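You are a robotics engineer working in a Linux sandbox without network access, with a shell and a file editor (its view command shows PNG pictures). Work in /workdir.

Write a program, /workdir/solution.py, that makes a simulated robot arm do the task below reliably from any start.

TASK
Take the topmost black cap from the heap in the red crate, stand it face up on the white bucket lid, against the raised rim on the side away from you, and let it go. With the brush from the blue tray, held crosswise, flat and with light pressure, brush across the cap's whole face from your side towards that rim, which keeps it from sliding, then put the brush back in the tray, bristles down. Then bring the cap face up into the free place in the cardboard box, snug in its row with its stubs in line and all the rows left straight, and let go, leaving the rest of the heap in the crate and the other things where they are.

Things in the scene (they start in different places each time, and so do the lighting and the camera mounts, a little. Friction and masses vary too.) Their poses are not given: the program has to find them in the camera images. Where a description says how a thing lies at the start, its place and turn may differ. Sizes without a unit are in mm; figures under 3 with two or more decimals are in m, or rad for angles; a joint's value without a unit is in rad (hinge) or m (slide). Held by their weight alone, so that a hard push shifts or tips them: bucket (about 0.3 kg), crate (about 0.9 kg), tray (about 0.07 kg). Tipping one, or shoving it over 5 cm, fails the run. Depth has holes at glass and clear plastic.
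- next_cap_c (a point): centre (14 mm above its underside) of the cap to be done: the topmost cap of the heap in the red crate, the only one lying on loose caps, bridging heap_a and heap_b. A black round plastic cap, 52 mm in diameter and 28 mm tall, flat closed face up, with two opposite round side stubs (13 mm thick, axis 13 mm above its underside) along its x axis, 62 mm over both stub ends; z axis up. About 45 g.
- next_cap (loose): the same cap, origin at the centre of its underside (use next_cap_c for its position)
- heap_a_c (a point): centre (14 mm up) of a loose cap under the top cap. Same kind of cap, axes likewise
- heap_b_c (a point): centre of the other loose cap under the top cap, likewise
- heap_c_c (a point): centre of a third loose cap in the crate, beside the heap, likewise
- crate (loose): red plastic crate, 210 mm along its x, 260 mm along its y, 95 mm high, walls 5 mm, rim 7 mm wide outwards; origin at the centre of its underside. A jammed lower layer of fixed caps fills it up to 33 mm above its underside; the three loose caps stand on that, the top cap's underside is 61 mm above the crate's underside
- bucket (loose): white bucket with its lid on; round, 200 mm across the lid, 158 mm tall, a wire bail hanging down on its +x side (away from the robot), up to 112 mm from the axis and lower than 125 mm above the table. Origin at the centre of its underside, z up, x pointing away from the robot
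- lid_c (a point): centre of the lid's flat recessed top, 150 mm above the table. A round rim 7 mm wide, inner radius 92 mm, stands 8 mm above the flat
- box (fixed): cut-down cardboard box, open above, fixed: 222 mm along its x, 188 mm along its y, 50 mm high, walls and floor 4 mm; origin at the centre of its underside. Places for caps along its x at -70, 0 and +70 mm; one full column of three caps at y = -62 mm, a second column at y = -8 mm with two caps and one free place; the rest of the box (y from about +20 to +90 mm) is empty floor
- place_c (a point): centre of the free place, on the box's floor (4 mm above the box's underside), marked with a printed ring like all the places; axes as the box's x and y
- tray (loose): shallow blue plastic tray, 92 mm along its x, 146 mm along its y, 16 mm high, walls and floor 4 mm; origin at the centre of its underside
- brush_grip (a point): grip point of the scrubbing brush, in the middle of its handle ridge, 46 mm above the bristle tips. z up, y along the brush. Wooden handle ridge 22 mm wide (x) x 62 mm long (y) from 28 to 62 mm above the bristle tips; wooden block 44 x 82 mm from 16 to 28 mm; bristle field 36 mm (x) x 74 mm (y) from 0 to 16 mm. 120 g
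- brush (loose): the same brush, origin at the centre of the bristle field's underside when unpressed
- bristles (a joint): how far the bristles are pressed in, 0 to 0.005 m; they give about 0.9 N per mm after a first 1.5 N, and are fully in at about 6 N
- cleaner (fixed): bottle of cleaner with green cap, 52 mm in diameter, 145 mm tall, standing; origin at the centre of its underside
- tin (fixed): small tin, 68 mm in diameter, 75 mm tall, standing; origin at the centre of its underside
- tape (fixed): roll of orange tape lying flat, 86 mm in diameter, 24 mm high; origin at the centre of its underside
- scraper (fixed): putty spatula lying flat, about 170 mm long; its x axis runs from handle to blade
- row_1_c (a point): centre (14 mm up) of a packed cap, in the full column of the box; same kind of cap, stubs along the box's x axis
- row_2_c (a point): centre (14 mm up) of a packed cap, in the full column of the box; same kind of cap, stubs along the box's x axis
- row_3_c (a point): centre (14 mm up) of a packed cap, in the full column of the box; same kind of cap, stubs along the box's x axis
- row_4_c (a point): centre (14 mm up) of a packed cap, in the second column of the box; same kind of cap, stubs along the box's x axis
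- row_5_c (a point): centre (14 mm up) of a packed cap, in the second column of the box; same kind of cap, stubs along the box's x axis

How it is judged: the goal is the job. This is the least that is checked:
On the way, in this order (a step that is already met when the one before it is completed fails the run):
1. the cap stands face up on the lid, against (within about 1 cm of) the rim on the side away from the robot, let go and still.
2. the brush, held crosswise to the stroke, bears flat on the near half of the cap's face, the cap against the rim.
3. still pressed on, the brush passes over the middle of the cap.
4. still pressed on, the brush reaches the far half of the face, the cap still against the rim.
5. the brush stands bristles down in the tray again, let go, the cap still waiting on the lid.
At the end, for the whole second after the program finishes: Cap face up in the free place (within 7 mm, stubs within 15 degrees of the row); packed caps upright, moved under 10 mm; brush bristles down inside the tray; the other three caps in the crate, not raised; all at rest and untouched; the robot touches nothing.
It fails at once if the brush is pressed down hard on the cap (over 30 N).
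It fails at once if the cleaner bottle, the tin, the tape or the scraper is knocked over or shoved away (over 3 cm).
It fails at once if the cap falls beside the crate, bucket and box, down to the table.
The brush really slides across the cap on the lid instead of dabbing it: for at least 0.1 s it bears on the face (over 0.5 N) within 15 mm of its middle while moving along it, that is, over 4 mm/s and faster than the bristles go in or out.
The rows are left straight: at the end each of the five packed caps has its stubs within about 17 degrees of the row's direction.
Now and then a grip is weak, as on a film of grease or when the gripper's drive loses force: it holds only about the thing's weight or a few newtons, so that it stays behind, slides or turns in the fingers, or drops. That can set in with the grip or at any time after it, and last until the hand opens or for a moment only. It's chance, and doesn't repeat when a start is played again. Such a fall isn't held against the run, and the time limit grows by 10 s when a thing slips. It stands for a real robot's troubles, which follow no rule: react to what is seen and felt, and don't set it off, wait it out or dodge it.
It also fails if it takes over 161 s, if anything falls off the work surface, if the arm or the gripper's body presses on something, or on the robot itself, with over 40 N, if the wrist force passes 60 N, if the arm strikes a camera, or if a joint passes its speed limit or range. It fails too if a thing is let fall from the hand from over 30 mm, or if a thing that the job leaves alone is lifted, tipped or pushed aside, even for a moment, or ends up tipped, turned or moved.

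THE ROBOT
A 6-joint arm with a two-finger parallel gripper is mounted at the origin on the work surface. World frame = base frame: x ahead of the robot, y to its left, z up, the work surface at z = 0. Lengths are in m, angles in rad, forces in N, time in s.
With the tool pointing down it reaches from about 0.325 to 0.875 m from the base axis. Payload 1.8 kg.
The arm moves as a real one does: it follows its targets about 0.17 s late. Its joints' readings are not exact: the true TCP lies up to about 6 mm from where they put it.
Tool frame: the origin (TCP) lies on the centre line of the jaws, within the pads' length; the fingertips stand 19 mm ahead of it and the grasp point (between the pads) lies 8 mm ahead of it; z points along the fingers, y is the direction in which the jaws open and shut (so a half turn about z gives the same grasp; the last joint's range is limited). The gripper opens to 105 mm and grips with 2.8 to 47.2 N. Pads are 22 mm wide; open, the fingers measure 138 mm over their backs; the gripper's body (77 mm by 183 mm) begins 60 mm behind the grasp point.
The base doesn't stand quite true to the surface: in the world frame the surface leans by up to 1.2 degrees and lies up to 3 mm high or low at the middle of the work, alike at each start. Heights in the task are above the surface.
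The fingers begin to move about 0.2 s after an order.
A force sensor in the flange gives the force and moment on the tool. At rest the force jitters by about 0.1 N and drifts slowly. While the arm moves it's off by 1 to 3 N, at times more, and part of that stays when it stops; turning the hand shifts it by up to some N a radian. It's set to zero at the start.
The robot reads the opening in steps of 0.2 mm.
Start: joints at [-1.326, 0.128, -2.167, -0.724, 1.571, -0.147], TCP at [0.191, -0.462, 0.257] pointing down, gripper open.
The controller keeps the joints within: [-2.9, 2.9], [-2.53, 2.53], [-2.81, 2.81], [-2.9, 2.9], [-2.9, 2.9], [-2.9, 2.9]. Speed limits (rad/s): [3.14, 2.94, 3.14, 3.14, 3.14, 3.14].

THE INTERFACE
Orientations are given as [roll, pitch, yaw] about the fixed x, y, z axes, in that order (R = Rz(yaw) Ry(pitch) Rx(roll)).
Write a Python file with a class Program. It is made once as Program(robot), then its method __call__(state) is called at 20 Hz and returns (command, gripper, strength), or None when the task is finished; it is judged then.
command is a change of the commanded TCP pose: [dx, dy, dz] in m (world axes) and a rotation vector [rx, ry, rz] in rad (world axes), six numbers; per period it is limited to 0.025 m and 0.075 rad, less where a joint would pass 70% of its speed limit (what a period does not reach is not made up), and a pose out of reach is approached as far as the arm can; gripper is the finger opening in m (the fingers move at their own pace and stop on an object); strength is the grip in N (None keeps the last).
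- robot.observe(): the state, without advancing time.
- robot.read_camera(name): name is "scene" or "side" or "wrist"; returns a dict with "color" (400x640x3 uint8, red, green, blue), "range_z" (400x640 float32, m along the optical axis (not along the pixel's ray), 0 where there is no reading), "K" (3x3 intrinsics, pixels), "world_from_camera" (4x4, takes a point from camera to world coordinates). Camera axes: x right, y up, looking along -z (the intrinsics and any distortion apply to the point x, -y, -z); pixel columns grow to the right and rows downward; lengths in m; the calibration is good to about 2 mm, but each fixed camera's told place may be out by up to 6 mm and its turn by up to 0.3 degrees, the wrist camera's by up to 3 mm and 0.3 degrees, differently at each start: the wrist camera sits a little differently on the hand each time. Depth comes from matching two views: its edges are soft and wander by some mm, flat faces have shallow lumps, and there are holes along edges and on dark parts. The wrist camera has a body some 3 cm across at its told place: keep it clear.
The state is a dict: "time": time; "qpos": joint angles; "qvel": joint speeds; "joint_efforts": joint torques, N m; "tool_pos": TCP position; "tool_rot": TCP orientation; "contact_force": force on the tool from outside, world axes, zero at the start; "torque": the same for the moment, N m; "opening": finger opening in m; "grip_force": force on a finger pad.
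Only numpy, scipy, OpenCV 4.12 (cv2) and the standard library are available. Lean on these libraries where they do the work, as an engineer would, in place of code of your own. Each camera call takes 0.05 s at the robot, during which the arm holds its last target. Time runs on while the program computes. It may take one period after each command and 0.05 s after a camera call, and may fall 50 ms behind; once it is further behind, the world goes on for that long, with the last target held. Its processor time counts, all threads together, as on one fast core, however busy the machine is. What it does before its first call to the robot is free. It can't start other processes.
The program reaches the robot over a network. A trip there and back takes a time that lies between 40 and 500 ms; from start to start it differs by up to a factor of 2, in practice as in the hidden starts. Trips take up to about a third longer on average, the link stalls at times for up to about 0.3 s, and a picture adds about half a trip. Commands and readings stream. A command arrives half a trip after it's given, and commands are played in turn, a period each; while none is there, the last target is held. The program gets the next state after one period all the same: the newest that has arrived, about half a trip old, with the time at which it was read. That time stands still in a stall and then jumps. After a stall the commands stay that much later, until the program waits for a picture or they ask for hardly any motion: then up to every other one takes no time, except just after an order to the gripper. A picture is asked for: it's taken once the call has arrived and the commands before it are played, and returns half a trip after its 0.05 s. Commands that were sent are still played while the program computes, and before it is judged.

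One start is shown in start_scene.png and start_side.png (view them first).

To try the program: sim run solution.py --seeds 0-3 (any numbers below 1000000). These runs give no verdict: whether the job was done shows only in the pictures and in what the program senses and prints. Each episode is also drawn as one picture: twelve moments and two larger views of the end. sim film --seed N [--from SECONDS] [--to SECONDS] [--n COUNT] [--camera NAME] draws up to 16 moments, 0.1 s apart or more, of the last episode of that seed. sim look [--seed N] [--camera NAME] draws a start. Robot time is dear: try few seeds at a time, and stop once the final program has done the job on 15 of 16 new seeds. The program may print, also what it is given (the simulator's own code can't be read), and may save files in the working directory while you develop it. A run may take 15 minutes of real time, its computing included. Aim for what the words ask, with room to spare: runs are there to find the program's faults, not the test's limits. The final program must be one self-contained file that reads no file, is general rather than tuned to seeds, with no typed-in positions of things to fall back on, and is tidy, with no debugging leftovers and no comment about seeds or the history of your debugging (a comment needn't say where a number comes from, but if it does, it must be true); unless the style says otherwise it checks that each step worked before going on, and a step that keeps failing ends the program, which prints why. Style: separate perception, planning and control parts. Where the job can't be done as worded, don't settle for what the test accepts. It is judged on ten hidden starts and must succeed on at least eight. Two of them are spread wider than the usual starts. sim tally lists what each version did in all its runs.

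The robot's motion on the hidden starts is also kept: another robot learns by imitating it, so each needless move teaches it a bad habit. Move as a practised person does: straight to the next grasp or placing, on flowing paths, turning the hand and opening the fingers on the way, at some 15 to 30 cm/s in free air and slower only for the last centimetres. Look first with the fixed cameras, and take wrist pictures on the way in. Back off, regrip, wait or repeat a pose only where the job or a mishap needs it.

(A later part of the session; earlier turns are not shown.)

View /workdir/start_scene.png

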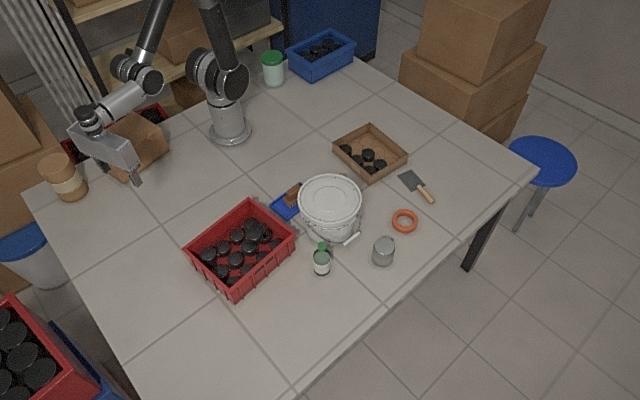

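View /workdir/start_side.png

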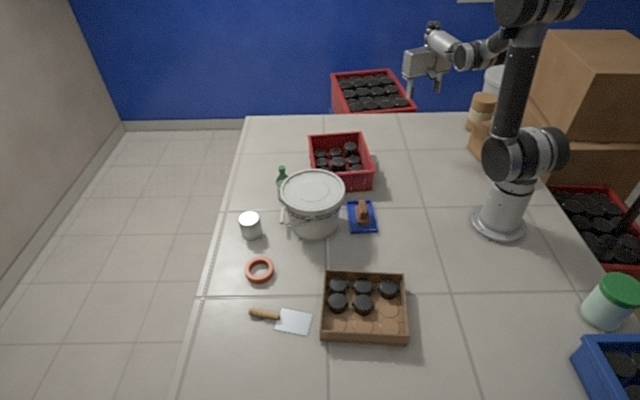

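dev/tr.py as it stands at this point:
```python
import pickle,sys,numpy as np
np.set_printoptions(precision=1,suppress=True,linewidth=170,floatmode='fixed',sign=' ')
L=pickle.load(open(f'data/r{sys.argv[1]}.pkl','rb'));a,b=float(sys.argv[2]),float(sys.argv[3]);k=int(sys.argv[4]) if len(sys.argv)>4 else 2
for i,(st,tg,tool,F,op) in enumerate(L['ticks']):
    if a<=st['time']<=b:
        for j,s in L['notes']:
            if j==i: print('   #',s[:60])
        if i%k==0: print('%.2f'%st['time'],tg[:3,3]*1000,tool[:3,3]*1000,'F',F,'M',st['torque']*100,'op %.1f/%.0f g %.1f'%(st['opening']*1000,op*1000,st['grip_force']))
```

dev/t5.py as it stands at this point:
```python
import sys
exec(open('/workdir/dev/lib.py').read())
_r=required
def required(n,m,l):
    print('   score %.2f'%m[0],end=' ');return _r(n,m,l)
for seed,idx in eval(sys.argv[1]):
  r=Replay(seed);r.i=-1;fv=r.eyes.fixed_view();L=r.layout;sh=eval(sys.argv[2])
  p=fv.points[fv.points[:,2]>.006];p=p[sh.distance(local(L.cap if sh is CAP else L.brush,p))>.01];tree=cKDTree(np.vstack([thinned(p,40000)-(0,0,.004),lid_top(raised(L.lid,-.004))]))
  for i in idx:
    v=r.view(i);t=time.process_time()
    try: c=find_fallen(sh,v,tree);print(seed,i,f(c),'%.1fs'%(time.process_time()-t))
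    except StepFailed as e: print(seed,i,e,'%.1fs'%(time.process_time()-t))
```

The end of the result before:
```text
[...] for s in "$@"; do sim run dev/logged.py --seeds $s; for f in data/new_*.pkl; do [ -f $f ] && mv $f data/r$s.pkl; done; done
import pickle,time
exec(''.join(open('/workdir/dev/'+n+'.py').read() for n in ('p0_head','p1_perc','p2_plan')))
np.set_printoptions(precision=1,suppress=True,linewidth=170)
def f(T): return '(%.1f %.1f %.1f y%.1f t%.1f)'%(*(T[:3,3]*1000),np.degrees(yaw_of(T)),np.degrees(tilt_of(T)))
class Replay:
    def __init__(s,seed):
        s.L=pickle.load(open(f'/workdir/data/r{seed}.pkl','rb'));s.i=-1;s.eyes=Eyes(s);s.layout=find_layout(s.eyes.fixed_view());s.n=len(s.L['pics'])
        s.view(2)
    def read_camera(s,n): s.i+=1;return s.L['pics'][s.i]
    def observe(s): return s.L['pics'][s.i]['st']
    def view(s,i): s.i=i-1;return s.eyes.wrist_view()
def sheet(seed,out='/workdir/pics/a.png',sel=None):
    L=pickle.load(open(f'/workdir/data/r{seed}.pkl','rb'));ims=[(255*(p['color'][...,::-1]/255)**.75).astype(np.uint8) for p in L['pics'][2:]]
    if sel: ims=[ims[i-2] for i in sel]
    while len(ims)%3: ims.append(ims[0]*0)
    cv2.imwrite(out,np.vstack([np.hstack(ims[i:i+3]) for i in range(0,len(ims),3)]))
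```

```bash
cd /workdir; sed -n 190,222p dev/p1_perc.py; python3 dev/tr.py 21 41 49 2; python3 - <<'E'
exec(open('dev/lib.py').read())
for s in (21,23):
    R=Replay(s)
    print(s,R.n,[(p['name'],round(p['st']['time'],1)) for p in R.L['pics']])
    for n in R.L['notes']: print(n)
sheet(21)
E
```

View /workdir/pics/a.png

```text
    pads = central & between(abs(y - dy) - opening / 2, 0.003, 0.007)
    dz = np.median(z[pads & (abs(z - PAD_TOP_Z) < 0.007)]) - PAD_TOP_Z
    error = np.array([dx, dy, dz])
    return error if np.all(abs(error) < 0.008) else np.zeros(3)


class Eyes:
    """Takes pictures and turns them into points in the table frame."""

    def __init__(self, robot):
        self.robot = robot
        self.table = None
        self.mount_error = None

    def fixed_view(self, names=("scene", "side")):
        """The fixed cameras' points, each levelled and colour-balanced on the table."""
        planes, all_points, all_colours = [], [], []
        for name in names:
            picture = self.robot.read_camera(name)
            points, colours = unproject(picture, picture["world_from_camera"])
            near = (between(points[:, 0], 0.2, 1.0) & (abs(points[:, 1]) < 0.7)
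                    & between(points[:, 2], -0.05, 0.22))
            planes.append(fit_table(points[near]))
            points, colours = local(plane_frame(planes[-1]), points[near]), colours[near]
            table_colour = np.median(thinned(colours[abs(points[:, 2]) < 0.004], 2000), axis=0)
            all_points.append(points)
            all_colours.append(colours / table_colour)
        if self.table is None:
            self.table = plane_frame(np.mean(planes, axis=0))
        return View(np.vstack(all_points), np.vstack(all_colours), None)

    def wrist_view(self):
        """The wrist camera's points without the hand's own, and the tool pose they belong to."""
41.03 [ 405.2  451.9   24.9] [ 403.9  463.5   53.8] F [-1.0  0.9  1.1] M [ 4.2 -0.9  1.5] op 0.4/0 g 0.0
41.13 [ 405.4  448.9   24.9] [ 402.9  464.0   44.8] F [-1.6  0.7  0.7] M [ 1.8 -1.5  1.2] op 0.4/0 g 0.0
41.20 [ 405.7  446.0   24.9] [ 403.1  464.3   38.6] F [-1.1  0.9  0.5] M [ 2.2 -2.1  1.4] op 0.4/0 g 0.0
41.32 [ 406.0  443.0   24.9] [ 402.5  464.0   28.3] F [-1.1  0.7 -0.0] M [ 2.4 -3.3  0.5] op 0.4/0 g 0.0
41.36 [ 406.3  440.0   24.9] [ 402.3  463.9   26.2] F [-1.4  0.6 -0.3] M [ 0.6 -0.5  1.3] op 0.4/0 g 0.0
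41.52 [ 406.6  437.0   24.9] [ 403.7  465.0   27.0] F [-1.3  0.9  0.5] M [ 5.8 -1.5  0.6] op 0.4/0 g 0.0
41.59 [ 406.8  435.0   24.9] [ 403.2  462.6   26.0] F [-1.7  0.6  0.0] M [ 2.0 -2.4  1.3] op 0.4/0 g 0.0
41.72 [ 406.8  435.0   24.9] [ 403.1  456.3   23.7] F [-1.7  1.0  0.4] M [ 4.1 -1.2 -0.3] op 0.4/0 g 0.1
41.80 [ 406.5  437.3   25.6] [ 403.6  452.5   22.9] F [-1.6  0.6  0.0] M [ 2.9 -3.2  2.0] op 0.4/0 g 0.1
41.93 [ 406.0  442.9   29.1] [ 405.0  447.9   24.3] F [-1.5  0.9 -0.0] M [ 3.0 -2.7 -0.3] op 0.4/0 g 0.1
42.03 [ 405.8  445.5   36.2] [ 405.8  444.8   25.3] F [-1.6  0.5 -0.0] M [ 3.3 -2.3  0.4] op 0.4/0 g 0.1
42.11 [ 405.7  446.2   48.2] [ 406.1  442.5   25.6] F [-1.6  0.7  0.2] M [ 2.9 -1.9  2.2] op 0.4/0 g 0.1
42.23 [ 405.6  447.3   65.1] [ 406.5  439.0   25.7] F [-1.8  0.9  0.4] M [ 2.5 -2.3 -0.5] op 0.4/0 g 0.1
42.33 [ 405.5  448.4   82.5] [ 406.8  436.1   25.7] F [-1.4  0.7 -0.2] M [ 1.7 -2.4  0.7] op 0.4/0 g 0.1
42.42 [ 405.4  449.2   94.9] [ 406.9  435.0   25.8] F [-1.5  0.5  0.0] M [-0.5 -0.8  0.1] op 0.4/0 g 0.0
42.52 [ 405.4  449.7  102.4] [ 407.1  435.2   26.3] F [-1.7  0.6 -0.0] M [ 1.0 -1.1  0.2] op 0.4/0 g 0.0
42.58 [ 405.4  449.9  104.9] [ 407.2  435.2   27.0] F [-2.3  0.8  0.3] M [-0.6  0.3 -0.5] op 0.4/0 g 0.0
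43.73 [ 405.4  449.9  105.7] [ 405.4  449.2  105.3] F [-1.6  0.8 -0.4] M [ 0.7 -2.1  0.3] op 0.4/0 g 0.0
43.82 [ 405.4  449.9  110.9] [ 405.3  449.2  105.3] F [-1.5  0.8 -0.5] M [ 0.1 -1.4 -0.5] op 0.4/0 g 0.0
43.92 [ 405.4  449.9  120.3] [ 405.3  449.3  105.3] F [-1.4  0.7 -0.3] M [-1.0 -3.4 -1.3] op 0.4/0 g 0.0
44.03 [ 405.4  449.1  132.4] [ 405.3  449.3  105.3] F [-1.4  0.7 -0.3] M [-0.5 -4.0  0.4] op 0.4/0 g 0.0
44.12 [ 406.0  444.5  146.8] [ 405.4  449.3  105.3] F [-1.6  0.5  0.0] M [-1.0 -3.0  1.0] op 0.4/0 g 0.0
44.23 [ 407.1  435.9  157.6] [ 405.4  449.3  105.4] F [-1.5  0.7  0.0] M [ 0.1 -2.9 -0.2] op 0.4/72 g 0.0
44.33 [ 408.8  422.8  165.3] [ 405.4  449.3  105.3] F [-1.3  0.6 -0.1] M [ 0.8 -3.9 -0.2] op 0.4/72 g 0.0
44.39 [ 410.8  407.7  169.0] [ 405.4  449.3  105.4] F [-1.6  0.6 -0.6] M [-0.2 -2.7  1.4] op 0.4/72 g 0.0
44.48 [ 412.1  397.3  169.9] [ 405.1  449.0  106.3] F [-1.4  0.9 -0.8] M [ 1.5 -4.8 -0.4] op 0.4/72 g 0.0
44.62 [ 412.8  392.1  170.0] [ 405.2  448.9  114.0] F [-1.8  0.5 -0.6] M [ 1.1 -3.8  0.8] op 0.4/72 g 0.0
   # 44.7 located cap (412.8 390.4 -4.2 y-4.8 t0.7)
44.72 [ 412.8  391.7  169.2] [ 405.5  448.9  123.6] F [-0.8  0.9 -0.6] M [ 2.2 -4.0  1.5] op 0.4/0 g 0.0
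45.82 [ 412.7  393.8  164.4] [ 412.8  391.0  170.5] F [-1.0  0.4  0.3] M [ 1.3 -2.6  0.4] op 72.0/0 g 0.0
45.91 [ 412.3  397.9  154.5] [ 412.9  391.0  170.7] F [-1.6  0.4 -0.2] M [ 0.3 -2.5  0.9] op 72.0/0 g 0.0
46.02 [ 411.7  403.5  140.9] [ 412.9  390.9  170.8] F [-1.6  0.8 -0.1] M [ 1.4 -2.1  2.2] op 72.0/0 g 0.0
46.12 [ 411.2  409.2  127.3] [ 413.0  390.9  170.8] F [-1.3  0.9  0.1] M [-0.1 -2.4  1.1] op 72.0/0 g 0.0
46.17 [ 410.6  414.9  113.6] [ 413.0  390.9  170.9] F [-1.4  0.5  0.1] M [ 0.6 -5.1  0.2] op 72.0/0 g 0.0
46.33 [ 410.1  420.6   99.9] [ 413.0  390.9  170.9] F [-1.7  0.8 -0.1] M [ 0.8 -2.8  0.3] op 72.0/0 g 0.0
46.40 [ 409.5  426.3   86.2] [ 413.4  391.2  171.4] F [-1.9  0.3 -0.2] M [ 0.5 -2.4  1.5] op 72.0/0 g 0.0
46.50 [ 408.9  432.0   72.5] [ 414.8  392.2  172.1] F [-2.1  0.7  0.7] M [ 0.5 -1.4  1.5] op 64.3/0 g 0.0
46.62 [ 408.4  437.2   59.4] [ 416.0  393.6  162.8] F [-2.0  0.4  1.1] M [-0.7 -3.1  1.6] op 43.6/0 g 0.0
46.73 [ 408.3  438.5   48.1] [ 413.9  396.9  146.6] F [-1.3  0.9  0.9] M [ 2.6 -3.6  2.4] op 22.9/0 g 0.0
46.81 [ 408.3  438.6   38.2] [ 411.6  400.1  133.5] F [-1.6 -0.2  0.5] M [ 0.9 -1.9  2.2] op 7.2/0 g 0.0
46.92 [ 408.3  438.6   29.3] [ 410.4  405.6  118.2] F [-1.2  1.1  0.6] M [ 2.3 -1.1  1.8] op 0.8/0 g 0.0
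47.00 [ 408.4  437.4   25.2] [ 410.0  410.1  107.3] F [-0.7 -0.0  1.2] M [ 1.1 -3.8  4.1] op 0.4/0 g 0.0
47.09 [ 408.6  435.0   24.7] [ 409.7  415.1   95.5] F [-0.9  0.4  1.7] M [ 1.0 -2.0  1.1] op 0.4/0 g 0.0
47.23 [ 408.6  435.0   24.7] [ 409.1  422.5   77.6] F [-0.8  0.1  0.5] M [ 2.6 -2.1  1.4] op 0.4/0 g 0.0
47.32 [ 408.4  437.4   25.5] [ 408.5  427.2   65.2] F [-0.5  1.2  0.1] M [ 3.5 -0.3  1.2] op 0.4/0 g 0.0
47.42 [ 407.9  443.0   28.9] [ 407.9  430.4   51.6] F [-1.0  0.3  0.1] M [ 3.2 -2.0  1.5] op 0.4/0 g 0.0
47.52 [ 407.6  445.5   36.1] [ 408.5  432.8   42.4] F [-5.9  1.0 20.5] M [-22.9  67.6  -6.7] op 0.4/0 g 10.0
47.59 [ 407.8  444.8   38.5] [ 412.0  437.3   41.3] F [-3.4  6.1 28.3] M [ 81.1  33.3   0.1] op 0.4/0 g 13.8
47.72 [ 408.2  442.5   45.7] [ 408.7  435.1   28.5] F [-1.9  0.2 -0.3] M [-1.1  1.3  1.1] op 0.4/0 g 0.0
47.80 [ 408.8  438.8   57.3] [ 408.4  434.8   25.3] F [-1.2  0.4 -0.0] M [ 2.1 -1.2 -1.2] op 0.4/0 g 0.0
47.90 [ 409.3  435.8   66.9] [ 408.9  435.3   25.6] F [-1.1  0.3  0.6] M [ 2.3 -0.9  0.9] op 0.4/0 g 0.0
48.02 [ 409.6  434.3   71.5] [ 408.9  435.3   25.6] F [-1.3  0.3  0.4] M [ 1.8 -1.9  1.6] op 0.4/0 g 0.0
48.12 [ 409.6  434.1   72.3] [ 407.8  436.9   25.4] F [-1.7 -0.2 -0.5] M [ 1.2 -1.7  0.3] op 0.4/0 g 0.0
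48.23 [ 409.6  434.1   72.3] [ 406.7  440.2   28.3] F [-1.1  0.5 -0.1] M [ 3.8 -2.1  2.7] op 0.4/0 g 0.0
48.33 [ 409.6  434.1   72.3] [ 407.4  442.6   35.4] F [-0.9 -0.3  0.1] M [ 1.8 -0.3  3.3] op 0.4/0 g 0.0
48.41 [ 409.6  434.1   72.3] [ 408.5  443.5   41.9] F [-1.4 -0.1 -0.4] M [ 0.1 -3.3  0.2] op 0.4/0 g 0.0
48.49 [ 409.6  434.1   72.3] [ 409.8  444.3   50.9] F [-0.7  1.0 -0.1] M [ 4.1 -6.8 -1.0] op 0.4/0 g 0.0
48.61 [ 409.6  434.1   72.3] [ 408.2  442.5   63.8] F [-1.9  0.8 -0.2] M [ 3.7  2.0  2.3] op 0.4/0 g 0.0
48.73 [ 409.6  434.1   72.3] [ 408.5  439.4   73.0] F [-0.7  0.2  0.3] M [-0.4 -1.5  1.0] op 0.4/0 g 0.0
48.83 [ 409.6  434.1   73.0] [ 409.1  437.0   74.9] F [-1.9  0.2  0.4] M [ 0.6 -3.6  1.1] op 0.4/0 g 0.0
48.85 [ 409.6  434.1   78.0] [ 409.2  436.4   74.6] F [-1.1  0.2  0.5] M [ 0.9 -1.4  1.0] op 0.4/0 g 0.0
21 17 [('scene', 0.6), ('side', 1.4), ('wrist', 4.6), ('wrist', 9.7), ('wrist', 14.1), ('wrist', 19.4), ('wrist', 26.1), ('side', 30.8), ('wrist', 31.7), ('wrist', 37.5), ('wrist', 43.5), ('wrist', 45.6), ('wrist', 50.8), ('wrist', 51.7), ('wrist', 53.5), ('wrist', 55.2), ('wrist', 56.7)]
(43, '3.7 located cap (549.2 -225.8 54.2 y-71.3 t0.6)')
(43, '3.7 grasp (549.4 -226.0 86.2 y-71.3 t0.6) 0.0720 0.0149')
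(127, '8.8 held (-0.7 -0.3 -33.6 y-0.2 t0.5)')
(194, '13.2 located brush (453.2 -20.3 -1.8 y7.5 t0.6)')
(194, '13.2 grasp (453.7 -20.6 52.2 y-82.5 t0.6) 0.0460 0.0236')
(280, '18.5 held (0.1 1.1 -54.7 y89.2 t0.0)')
(394, '25.2 held (0.3 0.5 -54.7 y91.9 t0.2)')
(467, '29.9 located cap (713.6 106.6 141.6 y-90.6 t0.6)')
(467, '29.9 grasp (713.9 106.5 173.6 y-90.6 t0.6) 0.0720 0.0041')
(564, '36.7 held (1.1 -0.2 -33.3 y0.9 t0.2)')
(684, '44.7 located cap (412.8 390.4 -4.2 y-4.8 t0.7)')
(767, '49.9 located cap (417.4 375.1 13.6 y-178.2 t43.5)')
(776, '52.7 located cap (417.2 375.0 13.7 y-179.0 t43.6)')
(778, '54.3 located cap (417.2 375.1 13.7 y-176.8 t43.7)')
(779, '55.8 located cap (417.5 375.1 13.7 y1.4 t43.2)')
23 17 [('scene', 0.6), ('side', 1.5), ('wrist', 4.4), ('wrist', 10.4), ('wrist', 15.2), ('wrist', 20.3), ('wrist', 26.9), ('side', 31.9), ('wrist', 32.8), ('wrist', 38.8), ('wrist', 44.7), ('wrist', 46.8), ('wrist', 50.1), ('wrist', 52.1), ('wrist', 55.6), ('wrist', 57.6), ('wrist', 61.1)]
(39, '3.5 located cap (481.6 -228.3 58.0 y54.9 t0.5)')
(39, '3.5 grasp (481.6 -228.6 90.0 y-125.1 t0.5) 0.0720 0.0132')
(140, '9.5 held (0.7 -0.1 -34.2 y179.1 t0.3)')
(214, '14.1 located brush (504.6 31.7 1.7 y-5.9 t0.6)')
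(214, '14.1 grasp (505.2 31.6 55.7 y-5.9 t0.6) 0.0860 0.0211')
(296, '19.5 held (1.5 2.2 -54.7 y-0.0 t0.1)')
(409, '26.1 held (1.5 2.3 -54.6 y-0.2 t0.1)')
(489, '31.0 located cap (765.2 26.9 145.8 y-91.1 t0.5)')
(489, '31.0 grasp (765.3 26.6 177.8 y-91.1 t0.5) 0.0720 0.0046')
(589, '37.9 held (1.5 -0.2 -33.2 y0.9 t0.3)')
(709, '45.8 located cap (489.9 403.9 -0.3 y10.4 t0.5)')
(779, '51.3 located cap (489.5 404.1 -0.3 y8.8 t0.7)')
(849, '56.7 located cap (489.0 404.4 -0.2 y8.2 t0.7)')
```

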